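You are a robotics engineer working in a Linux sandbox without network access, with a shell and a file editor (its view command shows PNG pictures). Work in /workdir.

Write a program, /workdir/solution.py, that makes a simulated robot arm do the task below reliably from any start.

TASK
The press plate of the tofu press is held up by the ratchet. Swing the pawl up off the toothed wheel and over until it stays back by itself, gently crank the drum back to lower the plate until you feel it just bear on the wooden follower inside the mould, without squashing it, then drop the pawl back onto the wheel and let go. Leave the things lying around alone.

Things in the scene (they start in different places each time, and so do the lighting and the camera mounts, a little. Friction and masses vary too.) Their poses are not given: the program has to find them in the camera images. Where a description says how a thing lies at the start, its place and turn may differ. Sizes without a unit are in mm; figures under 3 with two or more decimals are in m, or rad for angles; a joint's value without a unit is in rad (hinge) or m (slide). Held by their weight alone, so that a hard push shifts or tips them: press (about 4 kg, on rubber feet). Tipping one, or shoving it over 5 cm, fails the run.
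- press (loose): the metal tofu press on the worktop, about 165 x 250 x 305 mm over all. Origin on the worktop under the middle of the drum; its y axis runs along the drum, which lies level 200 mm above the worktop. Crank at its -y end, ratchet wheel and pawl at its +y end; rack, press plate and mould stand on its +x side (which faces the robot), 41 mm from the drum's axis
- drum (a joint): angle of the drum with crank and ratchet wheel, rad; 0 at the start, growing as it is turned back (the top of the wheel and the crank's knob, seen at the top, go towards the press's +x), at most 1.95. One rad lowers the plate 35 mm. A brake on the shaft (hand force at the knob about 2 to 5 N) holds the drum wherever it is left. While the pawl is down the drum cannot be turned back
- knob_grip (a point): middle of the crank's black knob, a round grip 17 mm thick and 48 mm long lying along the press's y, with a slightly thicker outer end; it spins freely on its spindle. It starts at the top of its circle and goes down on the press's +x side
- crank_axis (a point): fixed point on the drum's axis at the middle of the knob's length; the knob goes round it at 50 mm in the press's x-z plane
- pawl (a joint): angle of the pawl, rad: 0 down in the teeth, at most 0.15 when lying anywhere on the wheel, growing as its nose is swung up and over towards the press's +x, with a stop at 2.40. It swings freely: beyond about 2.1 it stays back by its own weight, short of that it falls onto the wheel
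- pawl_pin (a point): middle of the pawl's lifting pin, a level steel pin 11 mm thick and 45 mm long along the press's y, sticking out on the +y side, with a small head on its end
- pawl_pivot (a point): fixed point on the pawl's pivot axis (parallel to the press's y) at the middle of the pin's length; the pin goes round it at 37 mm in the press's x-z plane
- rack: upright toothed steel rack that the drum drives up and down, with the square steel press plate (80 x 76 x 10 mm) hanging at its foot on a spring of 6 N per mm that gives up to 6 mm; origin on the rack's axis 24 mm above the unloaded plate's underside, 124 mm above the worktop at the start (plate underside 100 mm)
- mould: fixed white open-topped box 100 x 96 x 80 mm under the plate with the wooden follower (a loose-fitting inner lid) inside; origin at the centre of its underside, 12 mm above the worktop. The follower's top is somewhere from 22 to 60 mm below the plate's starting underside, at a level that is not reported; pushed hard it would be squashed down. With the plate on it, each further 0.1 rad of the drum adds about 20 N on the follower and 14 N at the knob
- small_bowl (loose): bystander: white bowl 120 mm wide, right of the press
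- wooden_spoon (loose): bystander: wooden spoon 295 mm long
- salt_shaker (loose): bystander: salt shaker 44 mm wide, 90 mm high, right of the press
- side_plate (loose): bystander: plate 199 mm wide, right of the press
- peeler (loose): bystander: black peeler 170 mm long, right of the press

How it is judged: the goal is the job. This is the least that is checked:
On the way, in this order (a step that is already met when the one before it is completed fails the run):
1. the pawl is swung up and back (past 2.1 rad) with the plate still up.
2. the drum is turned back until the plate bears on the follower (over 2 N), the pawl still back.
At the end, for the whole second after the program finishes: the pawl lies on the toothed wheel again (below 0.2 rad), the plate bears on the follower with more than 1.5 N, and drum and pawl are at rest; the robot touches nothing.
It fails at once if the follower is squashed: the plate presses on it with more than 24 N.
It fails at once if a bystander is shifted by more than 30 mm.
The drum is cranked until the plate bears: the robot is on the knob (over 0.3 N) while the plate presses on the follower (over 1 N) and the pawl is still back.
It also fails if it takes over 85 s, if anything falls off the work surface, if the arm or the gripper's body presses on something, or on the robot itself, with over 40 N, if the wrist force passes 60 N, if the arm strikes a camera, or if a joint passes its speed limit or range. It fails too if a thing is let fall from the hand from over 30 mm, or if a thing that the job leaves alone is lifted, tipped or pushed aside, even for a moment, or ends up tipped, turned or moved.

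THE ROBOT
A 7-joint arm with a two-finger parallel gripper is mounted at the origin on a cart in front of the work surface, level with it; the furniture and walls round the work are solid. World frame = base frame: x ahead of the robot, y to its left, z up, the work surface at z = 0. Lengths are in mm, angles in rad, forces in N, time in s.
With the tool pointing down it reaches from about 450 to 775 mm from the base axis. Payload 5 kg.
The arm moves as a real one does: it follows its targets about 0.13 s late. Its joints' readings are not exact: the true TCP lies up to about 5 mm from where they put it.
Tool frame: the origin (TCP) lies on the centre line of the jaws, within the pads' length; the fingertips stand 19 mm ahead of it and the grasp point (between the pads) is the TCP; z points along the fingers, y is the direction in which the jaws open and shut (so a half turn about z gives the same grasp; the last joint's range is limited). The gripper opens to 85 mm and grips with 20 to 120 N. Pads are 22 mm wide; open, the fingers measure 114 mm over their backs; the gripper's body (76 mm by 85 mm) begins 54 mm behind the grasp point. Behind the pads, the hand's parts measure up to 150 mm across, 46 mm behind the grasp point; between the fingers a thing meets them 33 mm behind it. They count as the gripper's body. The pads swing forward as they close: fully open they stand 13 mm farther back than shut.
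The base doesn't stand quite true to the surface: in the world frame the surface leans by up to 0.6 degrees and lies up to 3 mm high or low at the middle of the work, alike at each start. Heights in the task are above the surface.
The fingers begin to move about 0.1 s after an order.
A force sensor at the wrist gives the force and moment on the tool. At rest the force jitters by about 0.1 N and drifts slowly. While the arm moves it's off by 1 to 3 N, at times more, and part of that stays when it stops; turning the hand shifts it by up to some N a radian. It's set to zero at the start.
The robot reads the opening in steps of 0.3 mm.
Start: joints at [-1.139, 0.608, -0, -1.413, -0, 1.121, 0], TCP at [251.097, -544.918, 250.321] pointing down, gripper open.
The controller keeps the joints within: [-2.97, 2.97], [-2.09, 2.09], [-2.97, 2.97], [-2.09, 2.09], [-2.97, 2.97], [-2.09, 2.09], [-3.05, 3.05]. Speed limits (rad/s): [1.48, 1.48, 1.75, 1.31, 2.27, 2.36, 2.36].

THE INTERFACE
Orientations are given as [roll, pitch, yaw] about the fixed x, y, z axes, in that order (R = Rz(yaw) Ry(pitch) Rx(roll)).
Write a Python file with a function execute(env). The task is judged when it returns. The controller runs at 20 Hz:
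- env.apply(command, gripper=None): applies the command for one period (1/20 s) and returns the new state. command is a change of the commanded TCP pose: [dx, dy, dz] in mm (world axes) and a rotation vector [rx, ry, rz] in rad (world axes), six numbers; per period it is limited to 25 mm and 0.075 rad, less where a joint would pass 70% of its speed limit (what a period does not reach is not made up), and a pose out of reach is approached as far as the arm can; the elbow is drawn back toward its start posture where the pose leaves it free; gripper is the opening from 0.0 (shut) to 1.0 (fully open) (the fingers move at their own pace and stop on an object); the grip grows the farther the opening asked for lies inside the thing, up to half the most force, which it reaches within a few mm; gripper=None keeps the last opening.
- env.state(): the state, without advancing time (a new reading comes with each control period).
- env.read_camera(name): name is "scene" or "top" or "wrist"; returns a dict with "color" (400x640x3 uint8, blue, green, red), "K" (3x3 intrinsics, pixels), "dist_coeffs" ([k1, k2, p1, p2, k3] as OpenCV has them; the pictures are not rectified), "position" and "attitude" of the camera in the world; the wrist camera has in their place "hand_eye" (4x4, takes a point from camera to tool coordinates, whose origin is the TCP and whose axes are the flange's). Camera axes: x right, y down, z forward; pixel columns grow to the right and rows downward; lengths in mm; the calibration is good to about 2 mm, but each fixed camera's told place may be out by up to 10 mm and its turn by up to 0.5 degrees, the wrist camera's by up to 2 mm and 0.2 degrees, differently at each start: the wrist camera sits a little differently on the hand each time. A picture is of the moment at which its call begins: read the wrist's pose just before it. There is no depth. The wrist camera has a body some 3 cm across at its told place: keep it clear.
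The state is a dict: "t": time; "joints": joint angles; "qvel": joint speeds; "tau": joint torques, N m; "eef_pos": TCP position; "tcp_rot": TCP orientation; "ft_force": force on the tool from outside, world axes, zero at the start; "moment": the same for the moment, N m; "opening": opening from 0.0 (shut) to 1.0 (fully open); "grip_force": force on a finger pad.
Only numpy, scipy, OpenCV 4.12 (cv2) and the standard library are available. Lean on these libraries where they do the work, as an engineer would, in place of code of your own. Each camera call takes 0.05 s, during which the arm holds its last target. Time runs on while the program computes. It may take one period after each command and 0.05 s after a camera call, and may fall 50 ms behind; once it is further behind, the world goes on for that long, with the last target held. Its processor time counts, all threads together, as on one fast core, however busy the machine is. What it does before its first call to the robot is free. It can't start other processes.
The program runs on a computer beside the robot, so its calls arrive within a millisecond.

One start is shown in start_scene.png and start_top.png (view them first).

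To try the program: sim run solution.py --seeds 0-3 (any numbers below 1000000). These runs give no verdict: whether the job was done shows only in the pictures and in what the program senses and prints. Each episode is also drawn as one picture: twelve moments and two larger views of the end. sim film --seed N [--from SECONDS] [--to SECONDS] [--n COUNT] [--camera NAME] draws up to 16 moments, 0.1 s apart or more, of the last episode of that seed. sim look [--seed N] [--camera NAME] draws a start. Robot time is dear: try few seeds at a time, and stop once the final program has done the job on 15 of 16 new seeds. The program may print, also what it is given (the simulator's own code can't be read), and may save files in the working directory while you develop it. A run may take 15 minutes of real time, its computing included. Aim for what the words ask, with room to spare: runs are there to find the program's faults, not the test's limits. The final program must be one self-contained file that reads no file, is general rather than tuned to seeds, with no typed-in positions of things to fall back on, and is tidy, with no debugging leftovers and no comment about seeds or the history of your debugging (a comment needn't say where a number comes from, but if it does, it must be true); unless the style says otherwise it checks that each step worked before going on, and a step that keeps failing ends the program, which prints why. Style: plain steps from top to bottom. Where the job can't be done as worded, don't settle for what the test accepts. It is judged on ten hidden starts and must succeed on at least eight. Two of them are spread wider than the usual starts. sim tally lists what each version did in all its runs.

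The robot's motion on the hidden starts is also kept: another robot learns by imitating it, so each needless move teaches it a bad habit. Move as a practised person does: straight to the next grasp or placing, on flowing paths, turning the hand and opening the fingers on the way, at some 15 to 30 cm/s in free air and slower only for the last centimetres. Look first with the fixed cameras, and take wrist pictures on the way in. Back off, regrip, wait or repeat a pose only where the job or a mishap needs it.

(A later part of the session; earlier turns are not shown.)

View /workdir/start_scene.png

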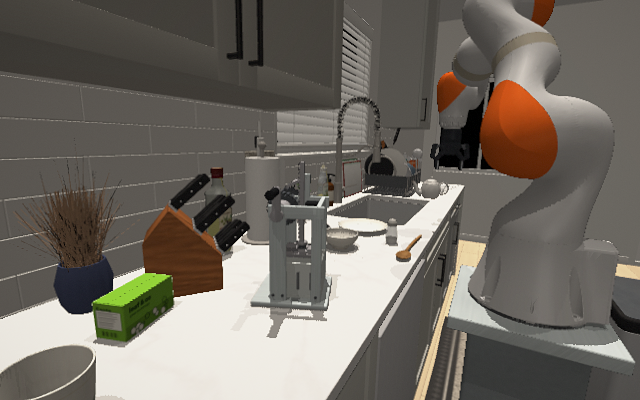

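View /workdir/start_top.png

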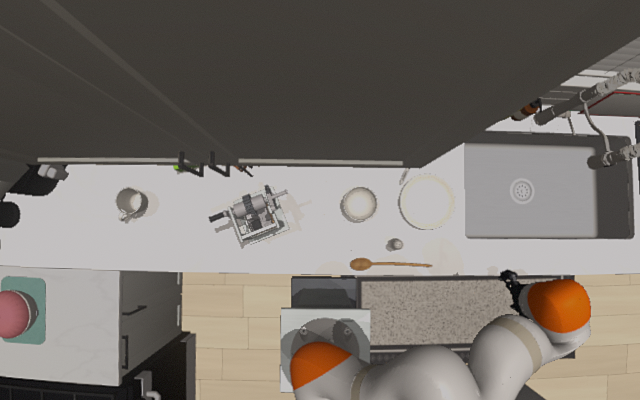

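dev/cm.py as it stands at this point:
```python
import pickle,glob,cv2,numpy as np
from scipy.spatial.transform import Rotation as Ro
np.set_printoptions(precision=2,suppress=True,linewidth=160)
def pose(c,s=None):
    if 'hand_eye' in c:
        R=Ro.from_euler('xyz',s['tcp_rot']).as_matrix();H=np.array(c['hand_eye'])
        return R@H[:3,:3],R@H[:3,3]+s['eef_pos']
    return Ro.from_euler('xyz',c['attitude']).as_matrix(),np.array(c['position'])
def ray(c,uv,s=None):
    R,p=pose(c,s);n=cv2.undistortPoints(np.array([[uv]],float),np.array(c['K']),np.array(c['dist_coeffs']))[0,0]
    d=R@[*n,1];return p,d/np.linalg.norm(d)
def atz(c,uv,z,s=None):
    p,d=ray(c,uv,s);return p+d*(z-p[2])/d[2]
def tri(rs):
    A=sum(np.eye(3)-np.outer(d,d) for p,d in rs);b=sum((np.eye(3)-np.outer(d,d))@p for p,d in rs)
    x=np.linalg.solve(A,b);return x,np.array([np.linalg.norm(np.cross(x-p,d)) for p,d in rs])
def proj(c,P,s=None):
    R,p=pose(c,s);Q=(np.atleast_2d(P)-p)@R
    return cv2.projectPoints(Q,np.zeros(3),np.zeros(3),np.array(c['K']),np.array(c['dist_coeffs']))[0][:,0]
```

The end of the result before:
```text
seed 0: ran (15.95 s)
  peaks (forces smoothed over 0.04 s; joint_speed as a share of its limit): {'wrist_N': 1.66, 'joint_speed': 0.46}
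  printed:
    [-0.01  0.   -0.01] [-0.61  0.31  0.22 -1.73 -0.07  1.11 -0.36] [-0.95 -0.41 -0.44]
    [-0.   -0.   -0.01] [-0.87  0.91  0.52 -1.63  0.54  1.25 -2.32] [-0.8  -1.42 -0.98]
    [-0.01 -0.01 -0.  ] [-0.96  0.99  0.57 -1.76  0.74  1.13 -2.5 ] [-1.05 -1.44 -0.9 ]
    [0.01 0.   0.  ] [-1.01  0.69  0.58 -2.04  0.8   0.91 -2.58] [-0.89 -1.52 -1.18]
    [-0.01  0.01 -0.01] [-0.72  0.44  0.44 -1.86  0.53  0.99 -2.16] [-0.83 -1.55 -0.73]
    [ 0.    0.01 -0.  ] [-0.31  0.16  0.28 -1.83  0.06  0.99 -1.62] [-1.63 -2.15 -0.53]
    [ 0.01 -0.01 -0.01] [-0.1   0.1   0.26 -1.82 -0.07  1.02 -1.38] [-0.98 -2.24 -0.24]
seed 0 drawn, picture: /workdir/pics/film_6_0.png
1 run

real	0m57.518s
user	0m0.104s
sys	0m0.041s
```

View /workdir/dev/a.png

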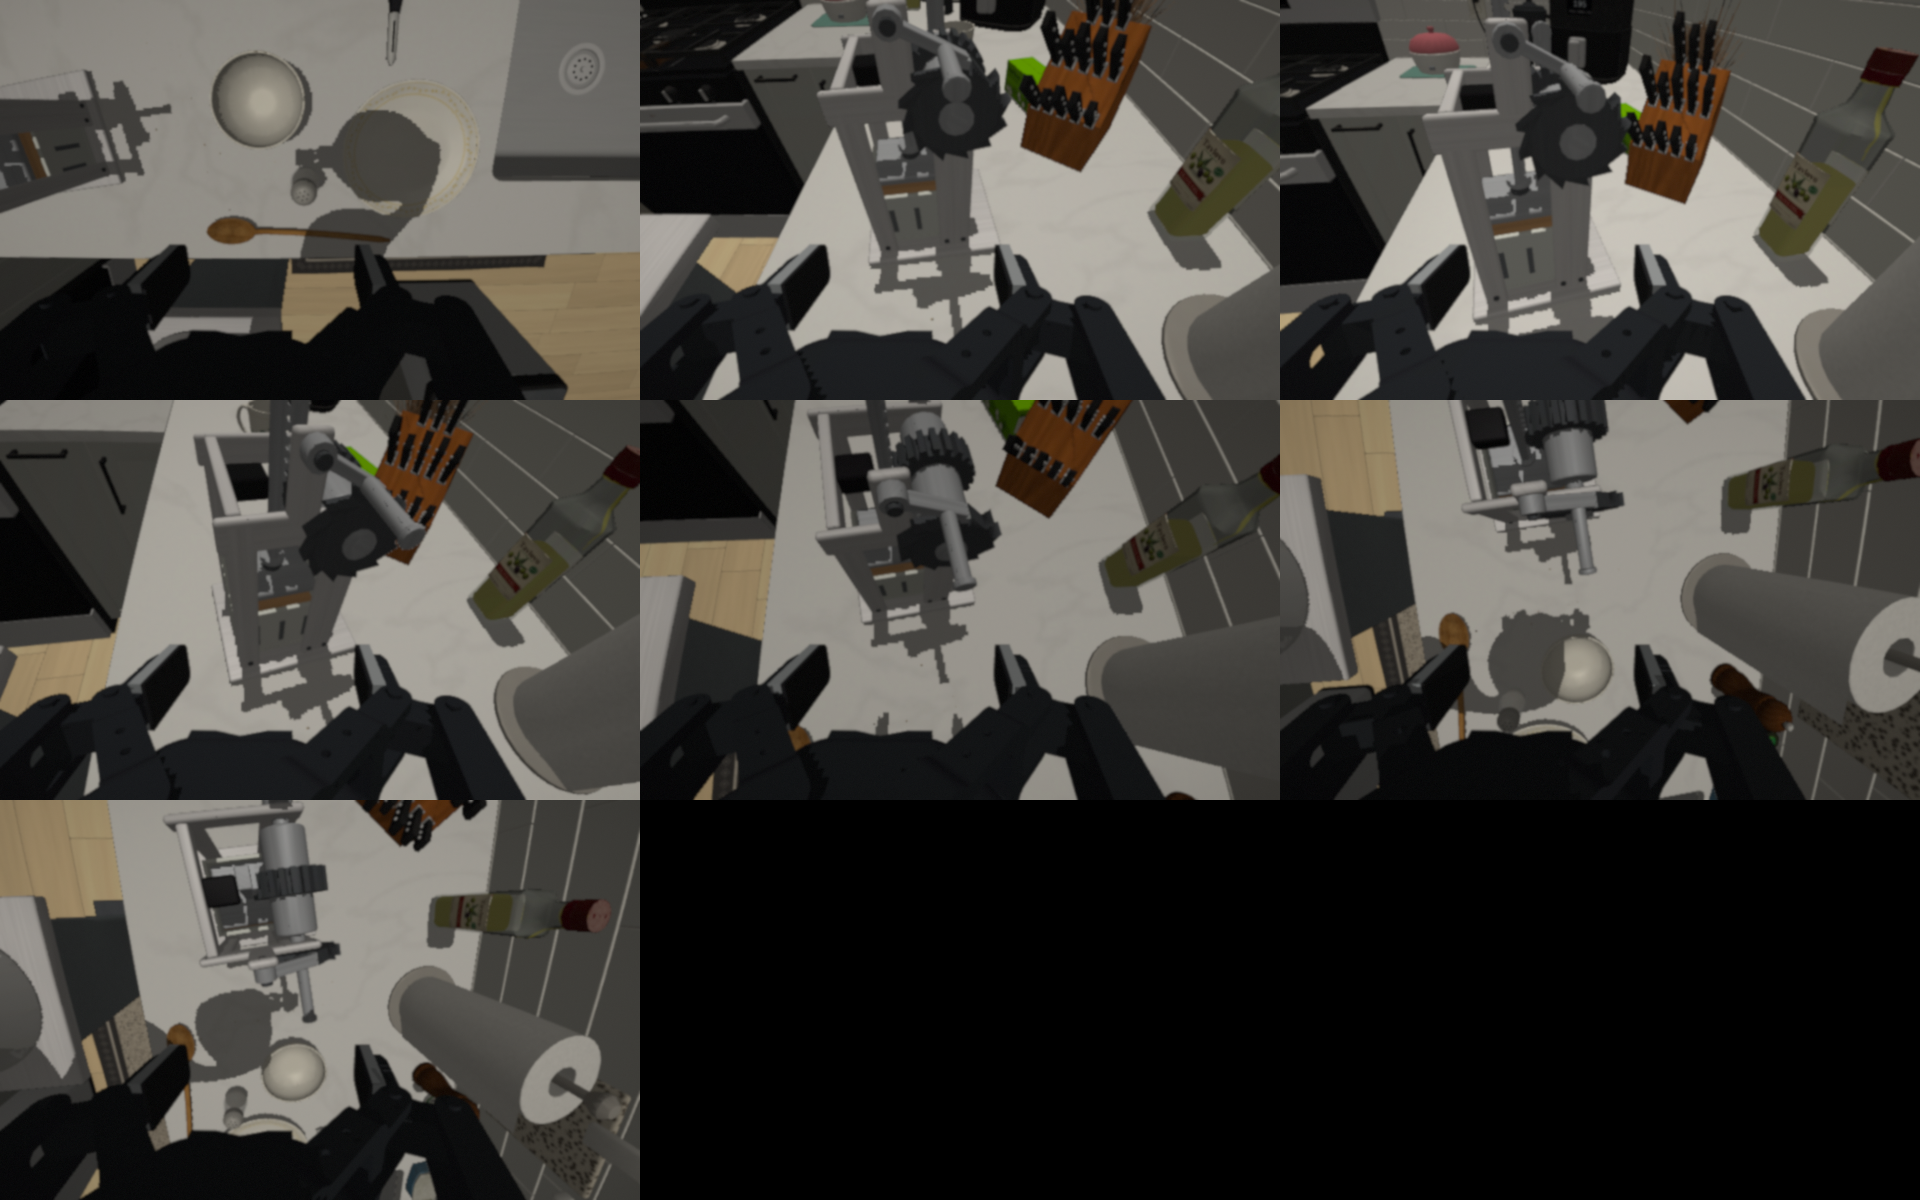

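```bash
cd /workdir/dev; cat >> cm.py <<'E'
def shots():
    return pickle.load(open('e_43675.pkl','rb'))['shots']+pickle.load(open('f_43675.pkl','rb'))['shots']
def zoom(im,x,y,w=200,h=200,k=4,lab=''):
    c=np.clip(im[y:y+h,x:x+w].astype(float)*1.5,0,255).astype(np.uint8)
    c=cv2.resize(c,None,fx=k,fy=k,interpolation=cv2.INTER_CUBIC)
    cv2.putText(c,lab,(5,20),0,.7,(0,0,255),2);return c
E
cat > v4.py <<'E'
from cm import *
S=shots()
L=[(13,130,0),(14,180,0),(15,160,0),(17,150,0),(6,230,70),(8,230,30)]
t=[zoom(S[i][1]['color'],x,y,lab=str((i,x,y)),w=200,h=225,k=4) for i,x,y in L]
cv2.imwrite('a.png',np.vstack([np.hstack(t[:2]),np.hstack(t[2:4])]))
L=[(7,220,50),(8,230,30),(9,230,20),(10,190,0)]
t=[zoom(S[i][1]['color'],x,y,lab=str((i,x,y)),w=200,h=225,k=4) for i,x,y in L]
cv2.imwrite('b.png',np.vstack([np.hstack(t[:2]),np.hstack(t[2:4])]))
E
python3 v4.py
```

View /workdir/dev/a.png

View /workdir/dev/b.png

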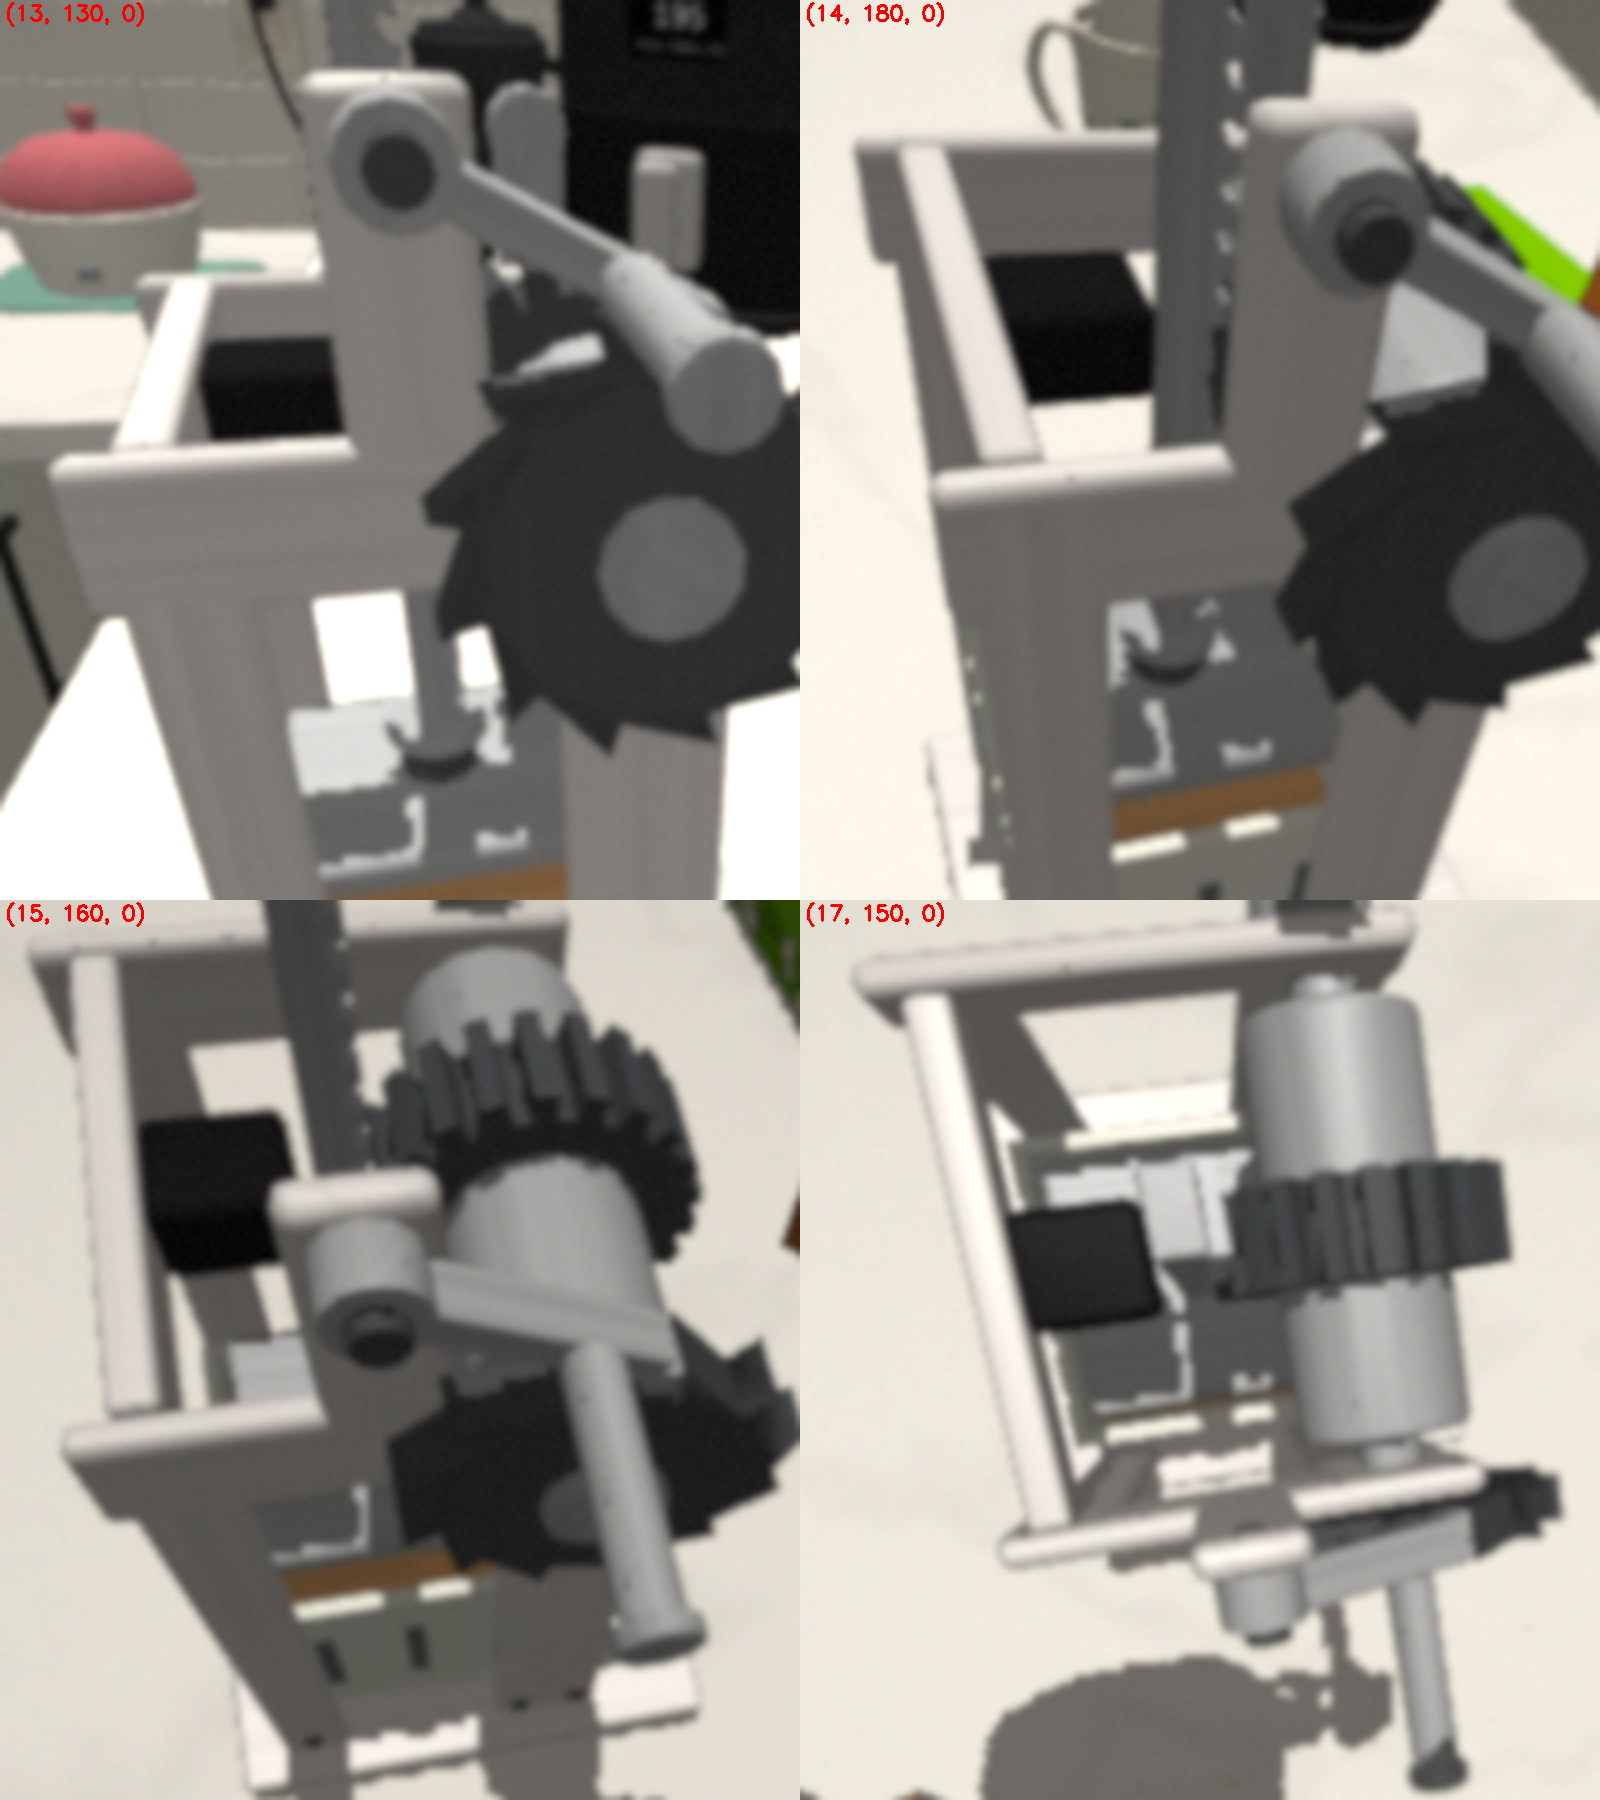

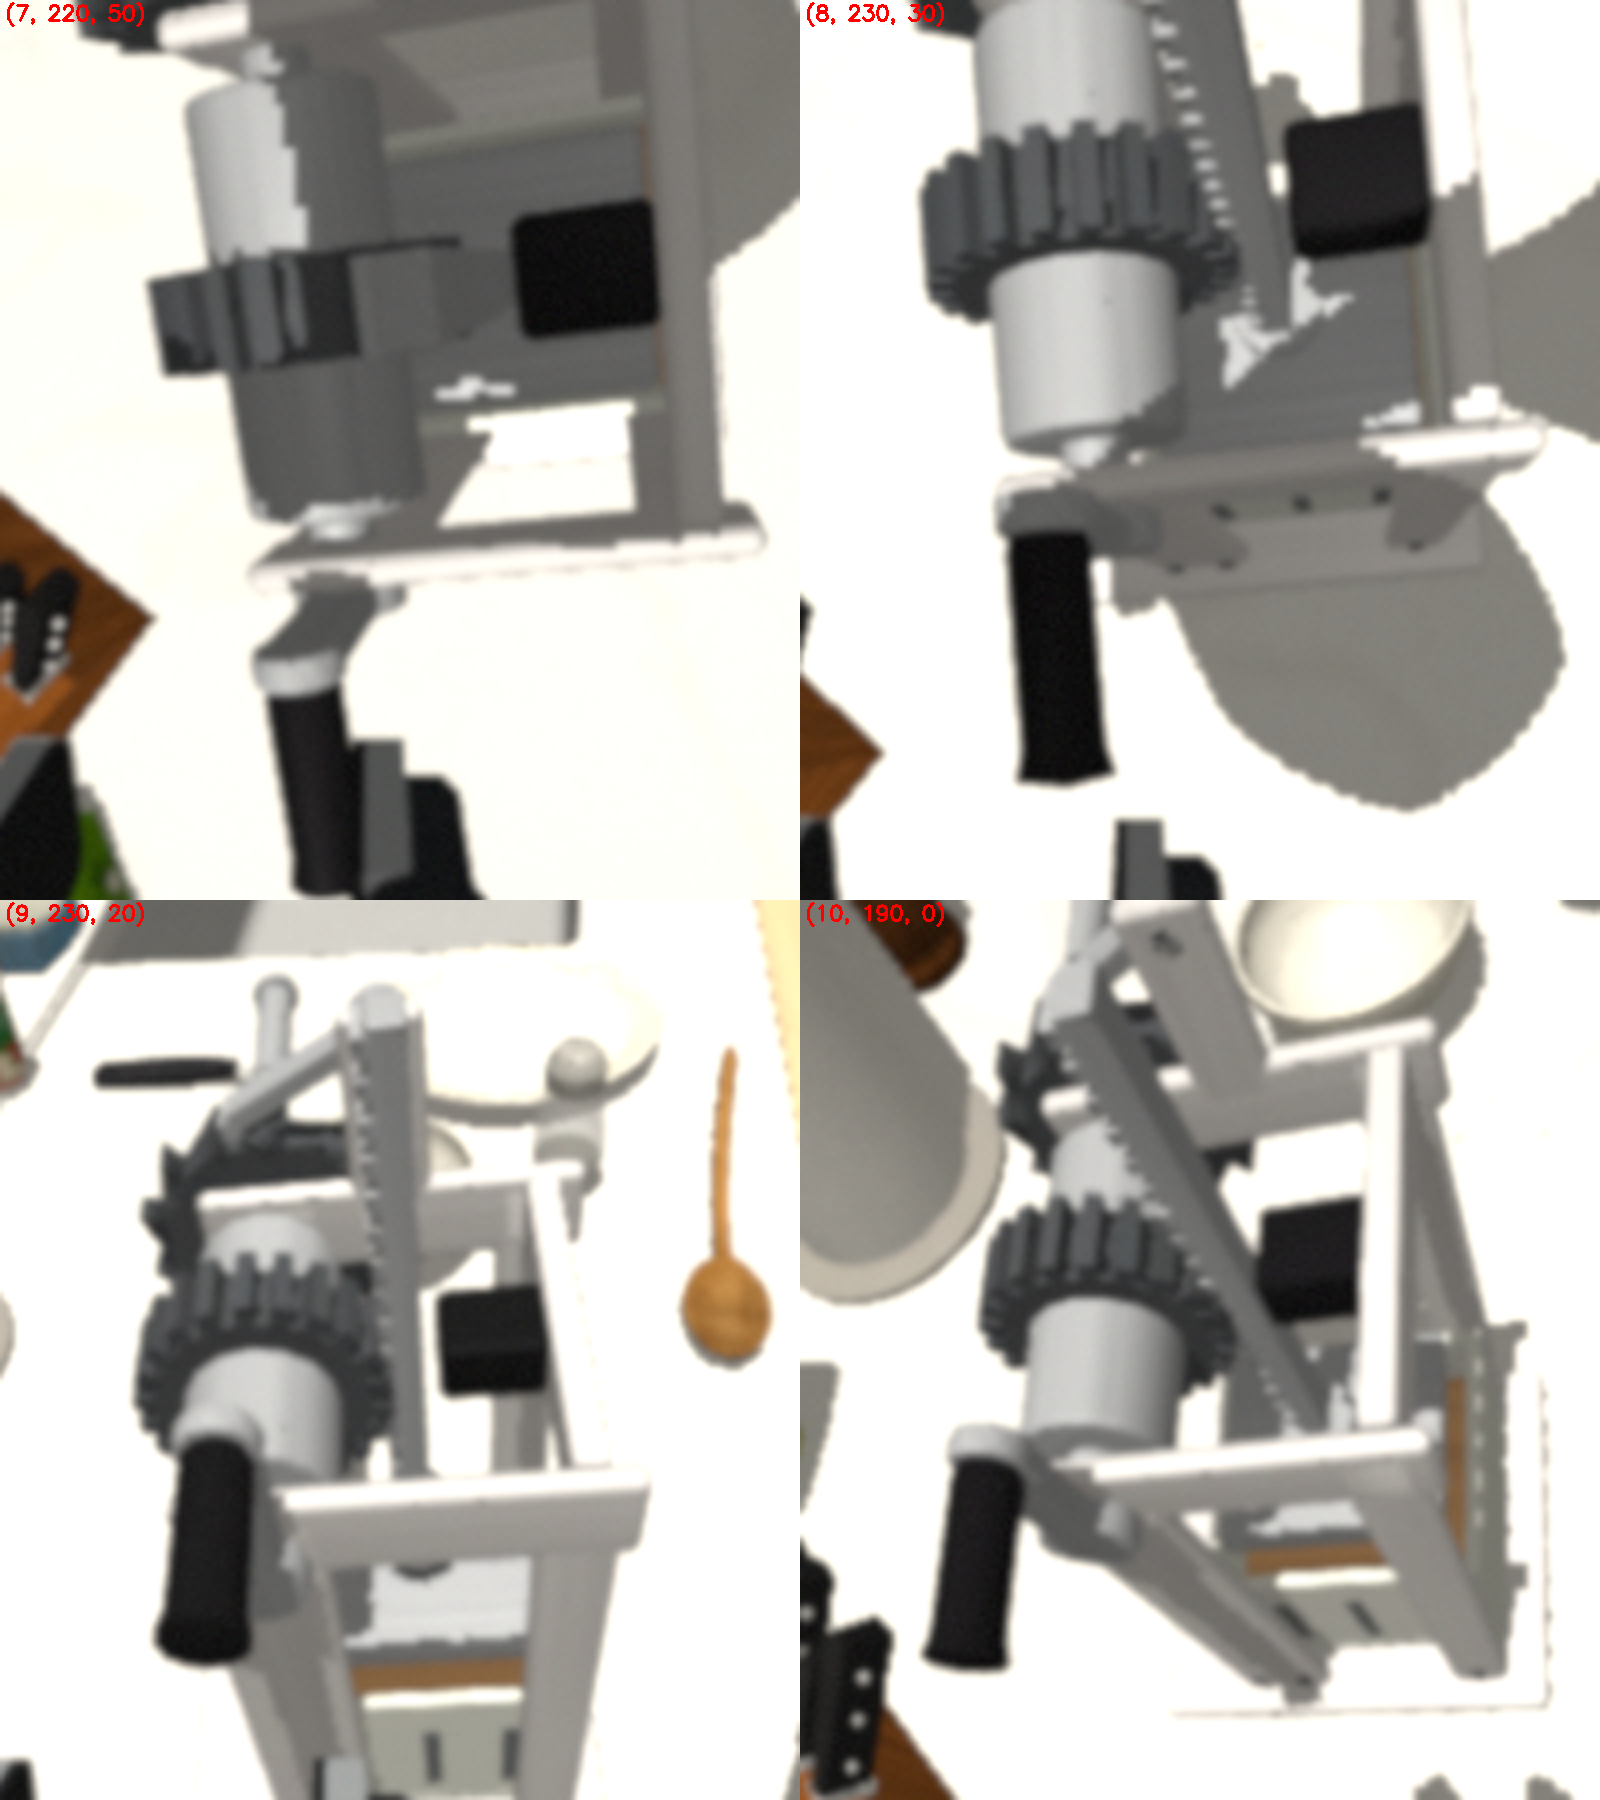

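```bash
cd /workdir/dev; cat > v5.py <<'E'
from cm import *
S=shots()
org={13:(130,0,0,0),14:(180,0,800,0),15:(160,0,0,900),17:(150,0,800,900),7:(220,50,0,0),8:(230,30,800,0),9:(230,20,0,900),10:(190,0,800,900)}
def r(i,u,v):
    x,y,a,b=org[i];return ray(S[i][1],(x+(u-a+.5)/4-.5,y+(v-b+.5)/4-.5),S[i][0])
P={'bolt':[(13,398,172),(14,1374,245),(15,380,1340),(17,1269,1636)],
'pinhead':[(13,724,396),(15,661,1643),(17,1438,1776)],
'hub':[(13,672,569),(14,1518,578)],
'cornerP':[(13,55,465),(14,935,488),(15,66,1443),(17,1003,1552),(10,1430,1028)],
'cornerK':[(13,140,281),(14,856,145),(15,30,950),(17,855,975),(7,764,542),(8,1543,436),(9,646,1478),(10,1427,1438)],
'backK':[(17,1412,928),(7,252,577)],
'backP':[(17,1482,1475),(7,160,34),(9,202,1203),(10,1044,1105)],
'knobend':[(8,1066,778),(9,203,1640),(10,966,1660)],
'knobbase':[(7,303,690),(8,1048,538),(10,988,1470)],
'blkK':[(14,1122,254),(15,278,1112),(17,1138,1203),(7,525,336),(9,443,1348)],
'blkP':[(17,1158,1312),(7,514,218),(8,1288,124),(9,438,1295),(10,1262,1213)],
'posttop':[(13,385,80),(14,1333,113),(15,355,1197),(17,1253,1553)],
'racktop':[(7,395,300),(10,1078,1015)],
'barP':[(13,140,445),(14,1010,457),(15,130,1405),(17,1048,1524),(10,1385,1047)],
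'barK':[(13,188,280),(14,922,148),(15,93,957),(17,926,997),(7,700,530),(10,1378,1425)],
'drumK':[(17,1330,1003),(7,337,508)],
'pinbase':[(15,592,1362),(17,1410,1580),(13,635,285)],
'boss':[(13,400,170),(15,372,1328)],
}
X={k:tri([r(*a) for a in v]) for k,v in P.items()}
ey=X['cornerP'][0]-X['cornerK'][0];ey[2]=0;ey/=np.linalg.norm(ey);ex=np.cross(ey,[0,0,1]);R=np.c_[ex,ey,[0,0,1]]
o=X['hub'][0].copy();o[2]-=200;o+=ey*(((X['cornerP'][0]+X['cornerK'][0])/2-o)@ey)
print(o,np.arctan2(ex[1],ex[0]))
for k,(x,e) in X.items():print(k,(x-o)@R,e)
E
python3 v5.py
```

```text
[503.4  161.39   3.67] -2.995634278885493
bolt [ 39.7   82.04 262.45] [0.26 0.41 0.4  0.53]
pinhead [  7.04 128.3  245.57] [0.44 0.37 0.32]
hub [  0.    81.98 200.  ] [0.12 0.12]
cornerP [ 96.28  61.01 215.98] [1.23 0.41 0.43 1.26 1.74]
cornerK [ 96.28 -61.01 216.31] [1.23 0.85 0.78 1.77 1.73 0.99 0.41 0.22]
backK [-25.1  -63.14 200.39] [1.57 1.57]
backP [-19.1   62.74 214.47] [2.13 1.79 1.86 0.31]
knobend [   1.32 -120.17  252.24] [0.6  0.27 0.4 ]
knobbase [  1.76 -75.5  253.11] [0.77 0.4  0.74]
blkK [ 50.3  -10.55 214.74] [0.72 0.42 2.36 2.38 1.81]
blkP [ 51.04  13.1  211.98] [2.19 1.36 0.8  1.2  0.44]
posttop [ 39.53  63.34 271.  ] [0.43 0.51 0.33 0.3 ]
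racktop [ 40.59   0.25 296.27] [0.44 0.44]
barP [ 84.28  56.34 217.09] [0.94 0.5  0.07 1.2  1.54]
barK [ 83.49 -56.06 217.13] [1.38 1.14 0.71 2.59 2.39 1.31]
drumK [ -5.9  -52.7  181.12] [0.32 0.32]
pinbase [  6.49  79.86 246.79] [0.29 0.31 0.17]
boss [ 39.83  79.16 262.02] [0.52 0.52]
```

```bash
cd /workdir/dev; cat > md.py <<'E'
from cm import *
from scipy.optimize import least_squares
from scipy.ndimage import map_coordinates
def parts(m):
    B=[(m['bx0'],m['bx1'],s*m['by0'],s*m['by1'],m['bz0'],m['bz1']) for s in(1,-1)]
    B+=[(m['fx0'],m['fx1'],-m['by0'],m['by0'],m['fz0'],m['fz1']),(m['px0'],m['px1'],m['by0'],m['by1'],m['bz1'],m['pz']),
     (m['kx0'],m['fx0'],-m['ky'],m['ky'],m['kz0'],m['kz1']),(m['rx0'],m['rx1'],-m['ry'],m['ry'],110,m['rz'])]
    B+=[(m[a+'0'],m[a+'1'],s*m['by0'],s*m['by1'],12,m['bz0']) for s in(1,-1) for a in('la','lb')]
    C=[(0,200,m['gr'],-m['gy'],m['gy']),(0,200,m['dr'],-m['dy'],m['dy']),(0,200,m['wr'],m['wy0'],m['wy1']),
     (m['vx'],m['vz'],m['vr'],m['by1'],m['vy']),(m['vx'],m['vz'],m['br'],m['vy'],m['bly']),
     (m['nx'],m['nz'],5.5,m['wy1'],m['ny']),(m['nx'],m['nz'],m['hr'],m['ny'],m['hy']),
     (0,250,8.5,m['oy1'],m['oy0']),(0,250,m['er'],m['oy2'],m['oy1']),(0,200,m['ur'],m['wy1'],m['uy'])]
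    B=np.array(B,float).reshape(-1,3,2);B.sort(axis=2)
    return B,np.array(C,float)
M=dict(bx0=-20,bx1=97,by0=58,by1=66,bz0=184,bz1=216,fx0=80,fx1=88,fz0=186,fz1=216,px0=27,px1=52,pz=272,kx0=51,ky=12,kz0=190,kz1=213,rx0=35,rx1=47,ry=8,rz=297,
 la0=-18,la1=18,lb0=66,lb1=90,gr=37,gy=10,dr=21,dy=52,wr=37,wy0=70,wy1=80,vx=39.7,vz=262.3,vr=11,vy=79,br=5,bly=82,nx=6.8,nz=245.8,ny=125,hr=7.5,hy=128,oy0=-75,oy1=-118,oy2=-122,er=10,ur=13,uy=82)
def outline(m,eye,m0=None):
    B,C=parts(m);B0,C0=parts(m0 or m);P=[];T=[];I=[]
    for k,(b,b0) in enumerate(zip(B,B0)):
        for a in range(3):
            n=max(2,int((b0[a,1]-b0[a,0])/4));u=(np.arange(n)+.5)/n
            for i in(0,1):
                for j in(0,1):
                    p=np.zeros((n,3));p[:,a]=b[a,0]+u*(b[a,1]-b[a,0]);p[:,(a+1)%3]=b[(a+1)%3,i];p[:,(a+2)%3]=b[(a+2)%3,j]
                    P.append(p);T.append(np.tile(np.eye(3)[a],(n,1)));I+=[k]*n
    for k,((x,z,r,y0,y1),c0) in enumerate(zip(C,C0)):
        n=int(6.28*c0[2]/3);a=np.arange(n)*2*np.pi/n
        for y in(y0,y1):
            P.append(np.c_[x+r*np.cos(a),np.full(n,y),z+r*np.sin(a)]);T.append(np.c_[-np.sin(a),0*a,np.cos(a)]);I+=[20+k]*n
        n=max(1,int((c0[4]-c0[3])/2));u=(np.arange(n)+.5)/n
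        for s in(1,-1):
            a=np.arctan2(eye[2]-z,eye[0]-x)+s*np.arccos(min(1,r/np.hypot(eye[2]-z,eye[0]-x)))
            P.append(np.c_[np.full(n,x+r*np.cos(a)),y0+u*(y1-y0),np.full(n,z+r*np.sin(a))]);T.append(np.tile([0,1.,0],(n,1)));I+=[20+k]*n
    return np.vstack(P),np.vstack(T),np.array(I)
def visible(m,P,eye):
    B,C=parts(m);d=eye-P;ok=np.ones(len(P),bool)
    for b in B:
        t0=(b[:,0]+.2-P)/d;t1=(b[:,1]-.2-P)/d
        ok&=~(np.maximum(np.minimum(t0,t1).max(1),0)<np.maximum(t0,t1).min(1))
    for x,z,r,y0,y1 in C:
        q=P[:,[0,2]]-[x,z];e=d[:,[0,2]];A=(e*e).sum(1);b=(q*e).sum(1)/A;D=b*b-((q*q).sum(1)-(r-.2)**2)/A;w=np.sqrt(np.maximum(D,0))
        t0=(y0+.2-P[:,1])/d[:,1];t1=(y1-.2-P[:,1])/d[:,1]
        ok&=~(np.maximum(np.maximum(np.minimum(t0,t1),-b-w),0)<np.minimum(np.maximum(t0,t1),-b+w))
    return ok
class V:
    def __init__(s,st,c):
        s.R,s.p=pose(c,st);s.K=np.array(c['K']);s.col=cv2.undistort(c['color'],s.K,np.array(c['dist_coeffs']));s.g=cv2.cvtColor(s.col,cv2.COLOR_BGR2GRAY).astype(np.float32)
    def pr(s,x,P):
        Q=(Ro.from_euler('xyz',x[3:]).apply(P-[0,0,230])+[0,0,230]+x[:3]-s.p)@s.R;return Q[:,:2]/Q[:,2:]*s.K[0,0]+s.K[:2,2]
    def eye(s,x): return Ro.from_euler('xyz',x[3:]).inv().apply(s.p-x[:3]-[0,0,230])+[0,0,230]
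    def match(s,x,m,w):
        e=s.eye(x);P,T,I=outline(m,e);uv=s.pr(x,P);t=s.pr(x,P+T*.5)-uv;L=np.linalg.norm(t,axis=1);n=np.c_[-t[:,1],t[:,0]]/L[:,None]
        ok=visible(m,P,e)&(uv[:,0]>10)&(uv[:,0]<630)&(uv[:,1]>8)&(uv[:,1]<230)&(L>.15)
        d=np.arange(-w,w+.01,.25);q=uv[:,None]+n[:,None]*d[None,:,None]
        f=lambda q:map_coordinates(s.g,[q[...,1],q[...,0]],order=1)
        g=np.abs(f(q+n[:,None])-f(q-n[:,None]));k=g.argmax(1)
        good=ok&(k>0)&(k<len(d)-1)&(g.max(1)>8)
        return good,uv+n*d[k][:,None],n,ok,e
if __name__=='__main__':
    S=shots();VV=[V(*S[i]) for i in(3,4,5,6,7,8,9,10,12,13,14,15,16,17)]
    x0=np.array([503.4,161.4,3.7,0,0,-2.9956]);X=[x0.copy() for v in VV];m=dict(M);keys=list(M)
    for it,w in enumerate([4,4,3,3,2.5,2.5]):
        ms=[v.match(x,m,w) for v,x in zip(VV,X)];m0=dict(m)
        def res(z):
            mm=dict(zip(keys,z[6:6+len(keys)]));r=[]
            dz=z[6+len(keys):].reshape(-1,6)
            for v,(g,q,n,ok,e),d in zip(VV,ms,dz):
                P=outline(mm,e,m0)[0][g];r.append(((v.pr(z[:6]+d*[1,1,1,.004,.004,.004],P)-q[g])*n[g]).sum(1))
            return np.concatenate(r+[dz.ravel()*2,(z[6:6+len(keys)]-list(M.values()))*.1])
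        z=np.r_[x0,[m[k] for k in keys],np.zeros(6*len(VV)) if it==0 else dz.ravel()]
        o=least_squares(res,z,loss='cauchy',f_scale=.7,max_nfev=5,x_scale='jac');z=o.x
        x0=z[:6];m=dict(zip(keys,z[6:6+len(keys)]));dz=z[6+len(keys):].reshape(-1,6);X=[x0+d*[1,1,1,.004,.004,.004] for d in dz]
        print(x0[:3],np.degrees(x0[3:]),np.median(abs(o.fun)),len(o.fun),flush=True)
    print({k:round(float(v),1) for k,v in m.items()});print(dz);pickle.dump((m,x0),open('m.pkl','wb'))
    t=[]
    for v,x in list(zip(VV,X))[2:]:
        g,q,n,ok,e=v.match(x,m,2.5);uv=v.pr(x,outline(m,e)[0]);cx=int(np.clip(np.median(uv[ok,0])-100,0,440));im=zoom(v.col,cx,0,200,240,3)
        for p,gg in zip(uv[ok],g[ok]):cv2.circle(im,tuple(np.round((p-[cx,0]+.5)*3-.5).astype(int).tolist()),1,(0,255,0) if gg else (0,0,255),-1)
        t.append(im)
    cv2.imwrite('a.png',np.vstack([np.hstack(t[i:i+4]) for i in(0,4,8)]))
E
time python3 md.py
```

View /workdir/dev/a.png

```text
[503.09 160.63   3.26] [  -0.51    0.57 -171.99] 0.7192275692287935 7027
[503.09 160.63   3.26] [  -0.51    0.57 -171.99] 0.7500000000000028 7354
[503.09 160.63   3.26] [  -0.51    0.57 -171.99] 0.7499999999999769 6827
[503.09 160.63   3.26] [  -0.51    0.57 -171.99] 0.7499999999999769 6827
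[503.09 160.63   3.26] [  -0.51    0.57 -171.99] 0.5000000000000109 6507
[503.09 160.63   3.26] [  -0.51    0.57 -171.99] 0.5000000000000109 6507
{'bx0': -19.6, 'bx1': 97.1, 'by0': 57.6, 'by1': 64.0, 'bz0': 187.2, 'bz1': 218.5, 'fx0': 79.3, 'fx1': 88.5, 'fz0': 201.4, 'fz1': 219.1, 'px0': 27.7, 'px1': 51.2, 'pz': 272.5, 'kx0': 50.0, 'ky': 12.4, 'kz0': 199.9, 'kz1': 216.1, 'rx0': 33.9, 'rx1': 46.1, 'ry': 6.4, 'rz': 301.5, 'la0': -17.1, 'la1': 18.7, 'lb0': 69.8, 'lb1': 92.0, 'gr': 36.3, 'gy': 10.4, 'dr': 21.6, 'dy': 51.2, 'wr': 37.8, 'wy0': 67.1, 'wy1': 77.8, 'vx': 39.5, 'vz': 263.1, 'vr': 10.6, 'vy': 77.4, 'br': 4.7, 'bly': 81.3, 'nx': 6.7, 'nz': 246.7, 'ny': 124.5, 'hr': 7.4, 'hy': 127.2, 'oy0': -74.7, 'oy1': -144.3, 'oy2': -119.0, 'er': 8.7, 'ur': 13.0, 'uy': 82.2}
[[-0.82  5.32 -1.7  -0.2   1.7   0.25]
 [ 0.25  0.43 -0.38 -0.3   0.46 -0.13]
 [-0.06  0.97  1.03  0.3  -0.17 -0.05]
 [-0.27  0.43  0.96  0.04  0.13 -0.1 ]
 [-0.46  0.83  1.48 -0.19  0.02 -0.14]
 [-0.71  0.86  0.3  -0.14 -0.02  0.11]
 [-0.85 -0.58 -1.06  0.3   0.08 -0.58]
 [-0.44  0.48 -0.67  0.36  0.06 -0.11]
 [ 0.81  0.13 -0.18  0.87 -0.25  0.65]
 [ 0.99 -0.4   0.51  0.48  0.08  0.21]
 [ 1.01 -0.76 -0.06  1.17 -0.59  0.44]
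 [ 0.95 -0.77 -0.28  0.55 -0.53  0.93]
 [ 1.22 -0.89 -0.28  0.72 -0.02  1.31]
 [ 1.59 -1.72  0.27 -0.76 -0.09  0.24]]

real	2m42.859s
user	2m56.138s
sys	0m0.929s
```

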